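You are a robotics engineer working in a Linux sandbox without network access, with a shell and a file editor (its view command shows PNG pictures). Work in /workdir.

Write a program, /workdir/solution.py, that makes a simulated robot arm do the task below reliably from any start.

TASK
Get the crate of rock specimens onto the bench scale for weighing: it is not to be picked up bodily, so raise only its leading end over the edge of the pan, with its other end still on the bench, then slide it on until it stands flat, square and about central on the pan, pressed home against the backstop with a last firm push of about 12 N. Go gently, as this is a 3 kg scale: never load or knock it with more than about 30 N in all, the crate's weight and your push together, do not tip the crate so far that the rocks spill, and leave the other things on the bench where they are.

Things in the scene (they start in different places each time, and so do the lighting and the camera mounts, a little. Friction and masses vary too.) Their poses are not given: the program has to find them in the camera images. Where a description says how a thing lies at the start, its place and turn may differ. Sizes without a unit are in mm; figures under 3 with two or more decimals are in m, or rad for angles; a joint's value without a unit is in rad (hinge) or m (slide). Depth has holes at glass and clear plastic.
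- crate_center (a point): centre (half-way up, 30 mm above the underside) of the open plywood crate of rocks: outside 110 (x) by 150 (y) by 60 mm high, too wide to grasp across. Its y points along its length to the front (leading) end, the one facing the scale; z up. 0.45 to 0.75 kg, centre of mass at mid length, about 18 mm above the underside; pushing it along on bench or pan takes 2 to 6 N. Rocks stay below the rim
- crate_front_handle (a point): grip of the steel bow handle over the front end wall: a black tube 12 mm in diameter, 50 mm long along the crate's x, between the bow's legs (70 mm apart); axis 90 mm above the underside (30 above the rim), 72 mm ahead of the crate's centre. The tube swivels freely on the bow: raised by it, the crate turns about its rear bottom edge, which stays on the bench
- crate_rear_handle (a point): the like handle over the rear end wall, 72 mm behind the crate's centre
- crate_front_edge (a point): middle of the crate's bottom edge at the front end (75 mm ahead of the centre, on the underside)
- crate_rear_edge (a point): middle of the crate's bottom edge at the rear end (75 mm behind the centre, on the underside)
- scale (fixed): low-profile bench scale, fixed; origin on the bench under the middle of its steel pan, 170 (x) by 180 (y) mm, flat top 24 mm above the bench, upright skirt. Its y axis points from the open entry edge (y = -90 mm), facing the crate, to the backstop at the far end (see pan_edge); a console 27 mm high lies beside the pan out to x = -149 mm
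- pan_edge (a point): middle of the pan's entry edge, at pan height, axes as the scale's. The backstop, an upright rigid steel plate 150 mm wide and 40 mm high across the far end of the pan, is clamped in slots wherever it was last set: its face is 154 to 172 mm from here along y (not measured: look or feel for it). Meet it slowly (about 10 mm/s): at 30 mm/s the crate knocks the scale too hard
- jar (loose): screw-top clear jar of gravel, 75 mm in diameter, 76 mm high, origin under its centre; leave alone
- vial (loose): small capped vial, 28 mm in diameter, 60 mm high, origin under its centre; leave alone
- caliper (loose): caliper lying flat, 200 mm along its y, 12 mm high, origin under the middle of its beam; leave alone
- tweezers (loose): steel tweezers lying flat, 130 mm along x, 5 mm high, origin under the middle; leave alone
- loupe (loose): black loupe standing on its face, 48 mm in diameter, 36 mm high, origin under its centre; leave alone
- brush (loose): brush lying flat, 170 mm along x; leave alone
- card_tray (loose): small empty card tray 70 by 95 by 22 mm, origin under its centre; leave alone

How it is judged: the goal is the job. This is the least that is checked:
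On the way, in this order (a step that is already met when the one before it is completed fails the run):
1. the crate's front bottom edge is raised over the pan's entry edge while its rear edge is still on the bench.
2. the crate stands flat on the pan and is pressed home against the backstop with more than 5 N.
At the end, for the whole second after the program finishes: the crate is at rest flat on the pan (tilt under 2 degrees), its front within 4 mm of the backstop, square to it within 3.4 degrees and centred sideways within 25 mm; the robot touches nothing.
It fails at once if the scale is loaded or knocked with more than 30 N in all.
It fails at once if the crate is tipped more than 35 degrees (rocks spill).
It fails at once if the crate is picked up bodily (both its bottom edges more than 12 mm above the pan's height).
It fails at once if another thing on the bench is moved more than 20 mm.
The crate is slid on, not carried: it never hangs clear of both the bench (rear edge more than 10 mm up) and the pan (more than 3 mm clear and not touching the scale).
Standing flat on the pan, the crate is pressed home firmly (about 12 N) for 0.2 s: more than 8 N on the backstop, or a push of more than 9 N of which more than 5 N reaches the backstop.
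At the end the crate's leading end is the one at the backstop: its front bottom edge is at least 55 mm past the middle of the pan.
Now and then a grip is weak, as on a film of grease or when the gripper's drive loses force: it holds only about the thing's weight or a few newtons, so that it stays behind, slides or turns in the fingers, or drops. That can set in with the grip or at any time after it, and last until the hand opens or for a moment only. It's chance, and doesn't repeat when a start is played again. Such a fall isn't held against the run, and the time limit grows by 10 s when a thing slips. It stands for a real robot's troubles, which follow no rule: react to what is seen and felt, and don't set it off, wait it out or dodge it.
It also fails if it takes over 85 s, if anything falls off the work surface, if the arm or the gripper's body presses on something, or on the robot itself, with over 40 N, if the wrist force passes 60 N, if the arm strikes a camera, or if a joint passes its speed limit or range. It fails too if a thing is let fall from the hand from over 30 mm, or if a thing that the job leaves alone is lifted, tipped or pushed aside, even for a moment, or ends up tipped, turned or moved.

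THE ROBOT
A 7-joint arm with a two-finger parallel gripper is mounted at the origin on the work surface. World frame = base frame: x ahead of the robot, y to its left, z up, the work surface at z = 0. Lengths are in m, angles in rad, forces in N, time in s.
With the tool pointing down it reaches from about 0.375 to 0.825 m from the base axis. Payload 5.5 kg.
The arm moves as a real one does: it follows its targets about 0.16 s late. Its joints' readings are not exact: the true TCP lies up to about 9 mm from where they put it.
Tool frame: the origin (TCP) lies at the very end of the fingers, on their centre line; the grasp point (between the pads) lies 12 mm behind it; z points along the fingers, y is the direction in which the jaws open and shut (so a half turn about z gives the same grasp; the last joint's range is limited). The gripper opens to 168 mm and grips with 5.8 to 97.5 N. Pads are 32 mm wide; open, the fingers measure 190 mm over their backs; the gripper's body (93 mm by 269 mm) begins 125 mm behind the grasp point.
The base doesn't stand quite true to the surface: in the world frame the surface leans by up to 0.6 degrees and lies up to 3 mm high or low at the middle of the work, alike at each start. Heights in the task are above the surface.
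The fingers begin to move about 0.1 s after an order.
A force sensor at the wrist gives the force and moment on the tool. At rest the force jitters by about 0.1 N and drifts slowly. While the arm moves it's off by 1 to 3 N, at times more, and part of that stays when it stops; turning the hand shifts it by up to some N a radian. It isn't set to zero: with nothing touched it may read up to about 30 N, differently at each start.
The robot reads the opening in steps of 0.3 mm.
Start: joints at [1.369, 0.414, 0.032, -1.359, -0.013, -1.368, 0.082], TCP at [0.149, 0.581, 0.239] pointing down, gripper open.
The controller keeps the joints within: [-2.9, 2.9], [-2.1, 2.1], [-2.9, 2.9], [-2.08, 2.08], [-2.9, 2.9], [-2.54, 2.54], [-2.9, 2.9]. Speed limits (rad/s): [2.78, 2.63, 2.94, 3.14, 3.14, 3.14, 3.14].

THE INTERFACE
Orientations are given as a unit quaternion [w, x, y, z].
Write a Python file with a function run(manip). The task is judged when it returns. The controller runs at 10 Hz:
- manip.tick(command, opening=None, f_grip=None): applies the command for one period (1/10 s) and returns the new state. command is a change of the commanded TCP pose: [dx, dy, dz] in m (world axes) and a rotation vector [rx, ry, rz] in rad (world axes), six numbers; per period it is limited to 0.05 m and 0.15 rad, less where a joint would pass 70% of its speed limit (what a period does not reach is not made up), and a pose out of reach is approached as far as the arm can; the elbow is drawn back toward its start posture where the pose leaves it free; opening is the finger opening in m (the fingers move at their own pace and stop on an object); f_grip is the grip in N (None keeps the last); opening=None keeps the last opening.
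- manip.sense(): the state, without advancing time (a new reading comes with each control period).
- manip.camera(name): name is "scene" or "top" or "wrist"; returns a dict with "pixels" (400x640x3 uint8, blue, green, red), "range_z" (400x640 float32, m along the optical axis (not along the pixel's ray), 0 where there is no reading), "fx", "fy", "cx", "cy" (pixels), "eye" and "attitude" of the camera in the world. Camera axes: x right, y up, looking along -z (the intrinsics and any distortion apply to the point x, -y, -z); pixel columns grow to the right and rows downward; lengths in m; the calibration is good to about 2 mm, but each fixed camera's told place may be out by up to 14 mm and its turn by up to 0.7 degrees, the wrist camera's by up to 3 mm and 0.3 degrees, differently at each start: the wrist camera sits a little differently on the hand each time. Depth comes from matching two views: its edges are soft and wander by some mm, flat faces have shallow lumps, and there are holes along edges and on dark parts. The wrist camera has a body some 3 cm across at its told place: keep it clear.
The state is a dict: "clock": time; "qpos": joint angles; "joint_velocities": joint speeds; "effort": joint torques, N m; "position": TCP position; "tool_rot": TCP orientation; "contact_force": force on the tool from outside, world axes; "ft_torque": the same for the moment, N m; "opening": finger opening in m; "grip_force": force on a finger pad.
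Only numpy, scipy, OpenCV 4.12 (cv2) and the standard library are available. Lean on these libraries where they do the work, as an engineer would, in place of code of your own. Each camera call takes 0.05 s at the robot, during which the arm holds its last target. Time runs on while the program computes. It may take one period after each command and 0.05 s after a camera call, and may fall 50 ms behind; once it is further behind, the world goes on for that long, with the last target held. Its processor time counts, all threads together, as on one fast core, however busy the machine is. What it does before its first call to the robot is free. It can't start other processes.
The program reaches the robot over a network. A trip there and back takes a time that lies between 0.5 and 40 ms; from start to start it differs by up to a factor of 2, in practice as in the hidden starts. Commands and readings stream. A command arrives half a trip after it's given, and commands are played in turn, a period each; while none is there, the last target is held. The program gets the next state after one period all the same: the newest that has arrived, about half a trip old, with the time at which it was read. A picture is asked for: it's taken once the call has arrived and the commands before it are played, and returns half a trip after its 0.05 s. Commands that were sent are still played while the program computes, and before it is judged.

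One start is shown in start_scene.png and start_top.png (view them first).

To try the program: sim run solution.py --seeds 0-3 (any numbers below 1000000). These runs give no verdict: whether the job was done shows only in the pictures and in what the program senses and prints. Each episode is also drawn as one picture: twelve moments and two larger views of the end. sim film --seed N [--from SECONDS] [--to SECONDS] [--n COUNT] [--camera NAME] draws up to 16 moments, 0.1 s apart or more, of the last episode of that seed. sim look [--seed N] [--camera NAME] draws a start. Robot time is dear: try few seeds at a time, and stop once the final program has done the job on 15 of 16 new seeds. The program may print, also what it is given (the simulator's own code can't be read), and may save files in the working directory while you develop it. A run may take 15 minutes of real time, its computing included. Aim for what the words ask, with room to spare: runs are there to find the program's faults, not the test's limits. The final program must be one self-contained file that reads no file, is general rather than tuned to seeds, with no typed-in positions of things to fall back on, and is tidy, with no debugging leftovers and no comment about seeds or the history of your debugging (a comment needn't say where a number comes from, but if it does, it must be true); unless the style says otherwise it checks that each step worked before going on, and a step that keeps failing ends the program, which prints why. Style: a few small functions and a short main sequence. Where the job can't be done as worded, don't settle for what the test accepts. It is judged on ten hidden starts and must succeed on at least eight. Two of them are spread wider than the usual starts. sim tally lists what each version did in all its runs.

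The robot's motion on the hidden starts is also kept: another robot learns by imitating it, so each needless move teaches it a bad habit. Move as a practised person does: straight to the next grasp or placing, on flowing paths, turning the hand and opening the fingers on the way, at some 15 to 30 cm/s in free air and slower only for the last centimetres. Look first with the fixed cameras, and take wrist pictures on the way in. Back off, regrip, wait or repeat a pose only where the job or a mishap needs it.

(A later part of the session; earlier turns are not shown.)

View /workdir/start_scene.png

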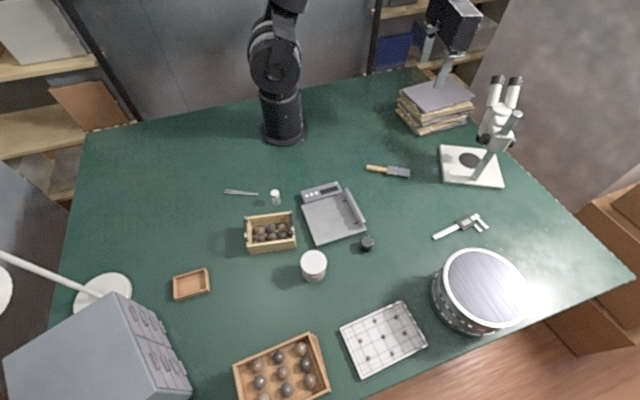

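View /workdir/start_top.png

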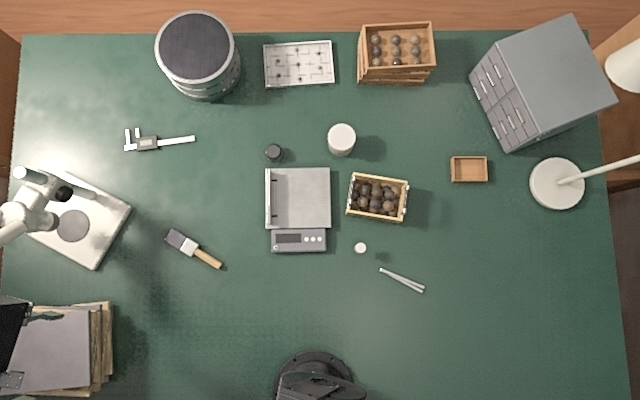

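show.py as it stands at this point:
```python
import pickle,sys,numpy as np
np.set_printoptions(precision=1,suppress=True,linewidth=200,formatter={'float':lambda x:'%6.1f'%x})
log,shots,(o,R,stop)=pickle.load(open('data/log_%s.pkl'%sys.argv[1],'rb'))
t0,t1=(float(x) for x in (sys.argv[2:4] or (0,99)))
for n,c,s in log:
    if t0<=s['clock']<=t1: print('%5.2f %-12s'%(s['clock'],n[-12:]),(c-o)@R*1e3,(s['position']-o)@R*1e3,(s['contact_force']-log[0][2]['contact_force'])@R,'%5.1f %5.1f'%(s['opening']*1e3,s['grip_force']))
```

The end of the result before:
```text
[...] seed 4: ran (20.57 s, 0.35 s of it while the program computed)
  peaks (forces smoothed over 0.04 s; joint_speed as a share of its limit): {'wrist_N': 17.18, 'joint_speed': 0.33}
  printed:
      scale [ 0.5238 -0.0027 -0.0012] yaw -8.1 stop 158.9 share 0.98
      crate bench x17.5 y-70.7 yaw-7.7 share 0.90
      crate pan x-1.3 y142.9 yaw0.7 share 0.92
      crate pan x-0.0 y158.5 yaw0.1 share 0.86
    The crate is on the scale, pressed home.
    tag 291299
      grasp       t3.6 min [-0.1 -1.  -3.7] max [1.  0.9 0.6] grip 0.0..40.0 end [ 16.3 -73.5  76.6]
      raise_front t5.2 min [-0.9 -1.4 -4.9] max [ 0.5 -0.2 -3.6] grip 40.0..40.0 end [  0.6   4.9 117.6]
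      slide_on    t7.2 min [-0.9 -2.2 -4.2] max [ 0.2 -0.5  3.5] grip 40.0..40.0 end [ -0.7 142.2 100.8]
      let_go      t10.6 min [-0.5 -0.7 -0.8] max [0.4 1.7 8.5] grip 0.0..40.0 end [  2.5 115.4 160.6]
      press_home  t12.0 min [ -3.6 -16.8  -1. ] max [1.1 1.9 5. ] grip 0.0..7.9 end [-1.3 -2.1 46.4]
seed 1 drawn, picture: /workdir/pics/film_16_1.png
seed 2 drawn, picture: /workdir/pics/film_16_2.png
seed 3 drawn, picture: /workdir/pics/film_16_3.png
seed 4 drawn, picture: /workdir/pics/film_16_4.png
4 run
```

```bash
cd /workdir; python3 show.py 291299 12.8 19; python3 show.py 318570 9.5 11.3; python3 show.py 318570 15 19
```

```bash
cd /workdir; sim film --seed 2 --from 4.5 --to 18 --n 16 --camera wrist
```

```text
12.88 press_home   [  -1.4  -33.9   91.7] [  -0.7  -34.9  115.2] [   0.4    2.7    1.1]   0.6   0.0
12.98 press_home   [  -1.4  -32.6   78.4] [  -1.0  -32.5  102.8] [   0.6    2.7    1.4]   0.6   0.0
13.08 press_home   [  -1.4  -31.3   66.0] [  -1.3  -31.2   89.1] [  -0.0    2.9    0.8]   0.6   0.0
13.18 press_home   [  -1.3  -30.2   55.7] [  -1.6  -30.5   75.7] [   0.5    2.7    0.2]   0.6   0.0
13.28 press_home   [  -1.3  -29.4   48.6] [  -1.8  -29.9   63.8] [   0.0    3.4    0.3]   0.6   0.0
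13.38 press_home   [  -1.3  -29.1   46.0] [  -1.9  -29.3   54.6] [  -0.3    3.1   -0.1]   0.6   0.0
13.48 press_home   [  -1.3  -27.3   46.0] [  -1.9  -28.9   49.1] [  -0.1    2.5   -0.1]   0.6   0.0
13.58 press_home   [  -1.3  -25.5   46.0] [  -1.5  -28.1   47.2] [  -0.1    2.6    0.7]   0.6   0.0
13.68 press_home   [  -1.3  -23.7   46.0] [  -1.2  -26.7   46.5] [  -0.2    3.0    0.8]   0.6   0.0
13.78 press_home   [  -1.3  -21.9   46.0] [  -1.4  -25.1   45.8] [  -0.2    2.5    0.6]   0.6   0.0
13.88 press_home   [  -1.3  -20.1   46.0] [  -1.6  -23.7   45.3] [  -0.1    2.4    0.3]   0.6   0.0
13.98 press_home   [  -1.3  -18.3   46.0] [  -1.5  -22.0   45.6] [   0.0    2.5    0.8]   0.6   0.0
14.08 press_home   [  -1.3  -16.5   46.0] [  -1.2  -20.0   46.1] [   0.3    2.8    0.6]   0.6   0.0
14.18 press_home   [  -1.3  -14.7   46.0] [  -1.1  -17.9   46.4] [   0.1    1.3   -0.5]   0.6   0.6
14.28 press_home   [  -1.3  -13.2   46.0] [  -1.2  -15.9   46.5] [  -0.1    1.2   -0.8]   0.6   0.6
14.38 press_home   [  -1.3  -12.0   46.0] [  -1.2  -14.1   46.5] [  -0.1    1.4   -0.3]   0.6   0.6
14.48 press_home   [  -1.3  -11.0   46.0] [  -1.2  -12.6   46.5] [   0.2    1.5   -0.5]   0.6   0.6
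14.58 press_home   [  -1.3  -10.2   46.0] [  -1.2  -11.5   46.5] [   0.1    1.3   -0.2]   0.6   0.6
14.68 press_home   [  -1.3   -9.6   46.0] [  -1.2  -10.6   46.5] [   0.1    1.5   -0.6]   0.6   0.6
14.78 press_home   [  -1.3   -9.1   46.0] [  -1.2   -9.9   46.5] [   0.1    1.1   -0.6]   0.6   0.6
14.88 press_home   [  -1.3   -8.7   46.0] [  -1.2   -9.3   46.5] [   0.1    1.4   -0.7]   0.6   0.6
14.98 press_home   [  -1.3   -8.3   46.0] [  -1.2   -8.7   46.5] [   0.2    1.1   -0.5]   0.6   0.6
15.08 press_home   [  -1.3   -7.9   46.0] [  -1.2   -8.2   46.5] [   0.1    0.9   -0.6]   0.6   0.6
15.18 press_home   [  -1.3   -7.5   46.0] [  -1.3   -7.7   46.5] [   0.0    1.0   -0.8]   0.6   0.6
15.28 press_home   [  -1.3   -7.1   46.0] [  -1.3   -7.2   46.5] [   0.2    1.1   -0.7]   0.6   0.6
15.38 press_home   [  -1.3   -6.7   46.0] [  -1.3   -6.8   46.5] [   0.2    1.3   -0.4]   0.6   0.6
15.48 press_home   [  -1.3   -6.3   46.0] [  -1.3   -6.4   46.5] [  -0.1    1.2   -0.5]   0.6   0.6
15.58 press_home   [  -1.3   -5.9   46.0] [  -1.3   -5.9   46.5] [   0.0    1.2   -0.5]   0.6   0.6
15.68 press_home   [  -1.3   -5.5   46.0] [  -1.3   -5.5   46.5] [   0.1    1.1   -0.4]   0.6   0.6
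15.78 press_home   [  -1.3   -5.1   46.0] [  -1.3   -5.1   46.5] [  -0.1    1.2   -0.2]   0.6   0.6
15.88 press_home   [  -1.3   -4.7   46.0] [  -1.3   -4.8   46.5] [  -0.0    1.0   -0.2]   0.6   0.6
15.98 press_home   [  -1.3   -4.3   46.0] [  -1.3   -4.4   46.5] [  -0.1    1.3   -0.7]   0.6   0.6
16.08 press_home   [  -1.3   -3.9   46.0] [  -1.3   -4.0   46.5] [  -0.1    1.2   -0.5]   0.6   0.6
16.18 press_home   [  -1.3   -3.5   46.0] [  -1.3   -3.7   46.5] [  -0.4    1.3   -0.5]   0.6   0.6
16.28 press_home   [  -1.3   -3.1   46.0] [  -1.3   -3.4   46.5] [  -0.3    1.1   -0.7]   0.6   0.6
16.38 press_home   [  -1.3   -2.7   46.0] [  -1.2   -3.1   46.5] [  -0.3    1.0   -0.7]   0.6   0.6
16.48 press_home   [  -1.3   -2.3   46.0] [  -1.2   -2.8   46.5] [  -0.3    1.2   -0.2]   0.6   0.6
16.58 press_home   [  -1.3   -1.9   46.0] [  -1.2   -2.6   46.5] [  -0.2   -0.2   -0.4]   0.6   1.3
16.68 press_home   [  -1.3   -1.5   46.0] [  -1.3   -2.5   46.5] [  -0.7   -1.5    0.3]   0.6   2.0
16.78 press_home   [  -1.3   -1.1   46.0] [  -1.3   -2.4   46.5] [  -1.5   -3.3    0.9]   0.6   2.9
16.88 press_home   [  -1.3   -0.7   46.0] [  -1.3   -2.3   46.4] [  -2.1   -4.6    1.5]   0.6   3.5
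16.98 press_home   [  -1.3   -0.3   46.0] [  -1.4   -2.3   46.4] [  -2.4   -5.9    2.1]   0.6   4.1
17.08 press_home   [  -1.3   -0.2   46.0] [  -1.4   -2.2   46.4] [  -2.7   -7.0    2.7]   0.6   4.8
17.18 press_home   [  -1.3   -0.1   46.0] [  -1.4   -2.2   46.4] [  -3.0   -8.1    3.1]   0.6   5.3
17.28 press_home   [  -1.3   -0.0   46.0] [  -1.4   -2.2   46.4] [  -3.1   -9.1    3.8]   0.6   5.8
17.38 press_home   [  -1.3   -0.0   46.0] [  -1.4   -2.1   46.4] [  -3.3  -10.0    4.1]   0.6   6.3
17.48 press_home   [  -1.3    0.0   46.0] [  -1.4   -2.1   46.4] [  -3.2  -11.0    4.5]   0.6   6.7
17.58 press_home   [  -1.3   -0.0   46.0] [  -1.3   -2.1   46.4] [  -3.4  -11.7    4.7]   0.6   7.1
17.68 press_home   [  -1.3   -0.1   46.0] [  -1.3   -2.1   46.4] [  -3.3  -12.5    5.1]   0.6   7.5
17.78 press_home   [  -1.3   -0.1   46.0] [  -1.3   -2.1   46.4] [  -3.4  -13.3    5.2]   0.6   7.9
17.88 withdraw     [  -1.3   -1.4   46.6] [  -1.3   -2.0   46.4] [  -3.4  -13.6    4.8]   0.6   8.1
17.98 withdraw     [  -1.3   -4.5   48.4] [  -1.3   -2.1   46.5] [  -3.9   -9.7    0.0]   0.6   6.2
18.08 withdraw     [  -1.2   -8.4   51.0] [  -0.9   -2.7   46.9] [   0.3    2.8    0.5]   0.6   0.0
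18.18 withdraw     [  -1.3  -11.9   54.3] [  -2.6   -4.0   48.4] [  -0.5    2.5    0.1]   0.6   0.0
18.28 withdraw     [  -1.3  -14.1   58.0] [  -2.4   -6.7   51.6] [  -0.1    2.7   -0.5]   0.6   0.0
18.38 withdraw     [  -1.4  -15.3   65.3] [  -1.3   -9.8   55.7] [   0.1    2.0    0.1]   0.6   0.0
18.48 withdraw     [  -1.4  -16.4   78.3] [  -1.4  -12.7   61.0] [   0.1    2.9   -0.5]   0.6   0.0
18.58 withdraw     [  -1.4  -17.4   94.8] [  -1.8  -17.3   70.0] [  -0.6    1.6   -1.1]   0.6   0.0
18.68 withdraw     [  -1.4  -18.3  112.8] [  -1.6  -19.1   83.9] [  -0.8    2.7   -0.4]   0.6   0.0
18.78 withdraw     [  -1.4  -19.1  130.4] [  -1.2  -19.4  100.8] [  -0.4    2.3   -0.8]   0.6   0.0
18.88 withdraw     [  -1.3  -19.6  145.5] [  -0.8  -19.5  118.6] [  -0.3    1.6    0.8]   0.6   0.0
18.98 withdraw     [  -1.3  -20.0  156.0] [  -0.3  -19.5  135.5] [   0.2    2.6    1.2]   0.6   0.0
 9.56 slide_on     [   0.0  138.9  102.2] [   0.9  136.9  103.4] [   0.4   -2.3   -3.4]  11.2  40.0
 9.66 slide_on     [   0.0  139.8  101.8] [   0.6  138.3  103.0] [   0.3   -1.9   -3.7]  11.2  40.0
 9.76 slide_on     [   0.0  140.4  101.4] [   0.5  139.3  102.6] [   0.4   -2.0   -3.4]  11.2  40.0
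 9.86 slide_on     [   0.0  140.8  101.0] [   0.3  140.0  102.2] [   0.2   -2.0   -3.8]  11.2  40.0
 9.96 slide_on     [   0.0  141.1  100.6] [   0.0  140.5  101.8] [   0.4   -2.0   -3.5]  11.2  40.0
10.06 slide_on     [   0.0  141.3  100.2] [  -0.2  140.9  101.5] [   0.6   -1.6   -3.6]  11.2  40.0
10.16 slide_on     [   0.0  141.4   99.8] [  -0.4  141.1  101.2] [   0.9   -1.6   -3.4]  11.2  40.0
10.26 slide_on     [   0.0  141.5   99.4] [  -0.5  141.3  100.9] [   0.9   -1.6   -2.9]  11.2  40.0
10.36 slide_on     [   0.0  141.6   99.0] [  -0.5  141.3  100.8] [  -0.0   -1.9    5.7]  11.2  40.0
10.46 let_go       [   0.0  141.6   99.0] [  -0.3  141.4  100.8] [  -2.2   -2.4   10.0]  11.2  40.0
10.56 let_go       [   0.0  141.6   99.0] [   0.2  141.8  100.6] [   0.0   -0.9   -0.4]  20.2   0.0
10.66 let_go       [  -0.0  141.6  101.6] [   0.4  142.1  100.3] [   0.1   -1.3   -0.3]  39.2   0.0
10.76 let_go       [  -0.0  141.6  108.2] [   0.4  142.3  100.3] [   0.2   -1.3   -0.3]  44.2   0.0
10.86 let_go       [  -0.0  141.6  117.0] [  -0.7  142.1  101.5] [   0.3   -1.0   -1.4]  44.8   0.0
10.96 let_go       [  -0.0  141.6  126.2] [  -1.2  142.1  108.4] [  -0.2   -1.2   -1.0]  45.1   0.0
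11.06 let_go       [   0.0  141.6  134.0] [  -0.2  142.9  118.9] [  -0.1   -0.8    0.6]  45.1   0.0
11.16 let_go       [   0.0  137.9  141.3] [   0.4  143.6  128.9] [  -0.1   -0.1   -0.1]  45.1   0.0
11.26 let_go       [   0.0  128.2  149.2] [   0.6  141.8  136.8] [   0.3    0.1   -0.2]  45.1   0.0
15.03 press_home   [  -0.5   -8.2   46.0] [  -0.4   -8.5   46.5] [  -0.1   -2.8   -1.8]   0.6   0.7
15.13 press_home   [  -0.5   -7.8   46.0] [  -0.4   -8.1   46.5] [   0.0   -2.7   -1.6]   0.6   0.7
15.23 press_home   [  -0.5   -7.4   46.0] [  -0.4   -7.7   46.5] [  -0.0   -2.9   -1.6]   0.6   0.7
15.33 press_home   [  -0.5   -7.0   46.0] [  -0.4   -7.3   46.5] [   0.2   -2.6   -1.6]   0.6   0.7
15.43 press_home   [  -0.5   -6.6   46.0] [  -0.4   -7.0   46.5] [   0.3   -2.8   -1.5]   0.6   0.7
15.53 press_home   [  -0.5   -6.2   46.0] [  -0.4   -6.6   46.5] [   0.3   -2.9   -1.7]   0.6   0.7
15.63 press_home   [  -0.5   -5.8   46.0] [  -0.3   -6.3   46.5] [   0.4   -2.6   -1.4]   0.6   0.7
15.73 press_home   [  -0.5   -5.4   46.0] [  -0.3   -6.0   46.5] [   0.6   -2.7   -1.5]   0.6   0.7
15.83 press_home   [  -0.5   -5.0   46.0] [  -0.3   -5.7   46.5] [   0.6   -2.8   -1.4]   0.6   0.7
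15.93 press_home   [  -0.5   -4.6   46.0] [  -0.3   -5.3   46.5] [   0.4   -2.8   -1.2]   0.6   0.7
16.03 press_home   [  -0.5   -4.2   46.0] [  -0.3   -4.7   46.5] [   0.2   -2.8   -1.7]   0.6   0.7
16.13 press_home   [  -0.5   -3.8   46.0] [  -0.3   -4.2   46.5] [   0.2   -2.8   -1.6]   0.6   0.7
16.23 press_home   [  -0.5   -3.4   46.0] [  -0.4   -3.8   46.5] [   0.4   -2.8   -1.3]   0.6   0.7
16.33 press_home   [  -0.5   -3.0   46.0] [  -0.4   -3.4   46.5] [   0.3   -2.7   -1.4]   0.6   0.7
16.43 press_home   [  -0.5   -2.6   46.0] [  -0.3   -3.1   46.5] [   0.2   -3.7   -1.3]   0.6   1.2
16.53 press_home   [  -0.5   -2.2   46.0] [  -0.3   -3.1   46.5] [   0.0   -5.4   -1.2]   0.6   2.0
16.63 press_home   [  -0.5   -1.8   46.0] [  -0.3   -3.0   46.5] [  -0.3   -7.5   -0.7]   0.6   3.1
16.73 press_home   [  -0.5   -1.4   46.0] [  -0.3   -3.0   46.5] [  -0.6   -9.0   -0.4]   0.6   3.8
16.83 press_home   [  -0.5   -1.3   46.0] [  -0.2   -2.9   46.5] [  -0.8  -10.4    0.2]   0.6   4.5
16.93 press_home   [  -0.5   -1.2   46.0] [  -0.2   -2.9   46.5] [  -1.0  -11.1    0.4]   0.6   4.9
17.03 press_home   [  -0.5   -1.1   46.0] [  -0.2   -2.9   46.5] [  -1.1  -11.9    0.8]   0.6   5.3
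17.13 press_home   [  -0.5   -1.0   46.0] [  -0.2   -2.9   46.5] [  -1.3  -12.7    1.0]   0.6   5.7
17.23 press_home   [  -0.5   -1.0   46.0] [  -0.2   -2.8   46.5] [  -1.1  -13.4    1.4]   0.6   6.0
17.33 press_home   [  -0.5   -0.9   46.0] [  -0.2   -2.8   46.5] [  -1.3  -14.0    1.4]   0.6   6.4
17.43 press_home   [  -0.5   -0.9   46.0] [  -0.2   -2.8   46.5] [  -1.5  -14.6    1.8]   0.6   6.7
17.53 press_home   [  -0.5   -1.0   46.0] [  -0.2   -2.8   46.5] [  -1.5  -15.2    1.9]   0.6   6.9
17.63 press_home   [  -0.5   -1.0   46.0] [  -0.2   -2.8   46.5] [  -1.4  -15.8    2.1]   0.6   7.2
17.73 withdraw     [  -0.5   -2.3   46.6] [  -0.2   -2.8   46.5] [  -1.5  -15.9    1.8]   0.6   7.4
17.83 withdraw     [  -0.5   -5.4   48.4] [  -0.2   -2.8   46.5] [  -1.4  -14.6   -1.4]   0.6   6.7
17.93 withdraw     [  -0.5   -9.2   51.0] [  -0.0   -3.0   46.8] [  -1.6   -5.9   -4.1]   0.6   2.5
18.03 withdraw     [  -0.5  -12.8   54.3] [  -1.6   -3.7   48.1] [  -0.4   -1.0   -0.6]   0.6   0.0
18.13 withdraw     [  -0.5  -15.0   58.0] [  -1.7   -6.7   51.4] [   0.2   -1.6   -0.1]   0.6   0.0
18.23 withdraw     [  -0.5  -16.2   65.3] [  -0.5  -10.3   55.6] [   0.8   -1.7   -0.4]   0.6   0.0
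18.33 withdraw     [  -0.5  -17.3   78.3] [  -0.4  -12.9   61.0] [   0.5    0.1   -0.6]   0.6   0.0
18.43 withdraw     [  -0.5  -18.3   94.8] [  -0.7  -16.8   70.1] [  -0.1   -1.6   -1.0]   0.6   0.0
18.53 withdraw     [  -0.5  -19.2  112.8] [  -0.5  -19.5   84.0] [   0.8   -1.5   -0.8]   0.6   0.0
18.63 withdraw     [  -0.5  -19.9  130.4] [  -0.1  -19.9  101.1] [   0.1   -1.4   -0.2]   0.6   0.0
18.73 withdraw     [  -0.5  -20.5  145.5] [   0.3  -19.8  119.0] [   0.6   -1.0   -0.5]   0.6   0.0
18.83 withdraw     [  -0.5  -20.9  156.0] [   0.7  -19.9  135.8] [   0.2   -1.5    0.9]   0.6   0.0
18.93 withdraw     [  -0.5  -21.0  160.0] [   1.1  -19.7  149.5] [   0.3   -1.0    1.3]   0.6   0.0
```

```text
picture: /workdir/pics/part_0_2.png
```

View /workdir/pics/part_0_2.png

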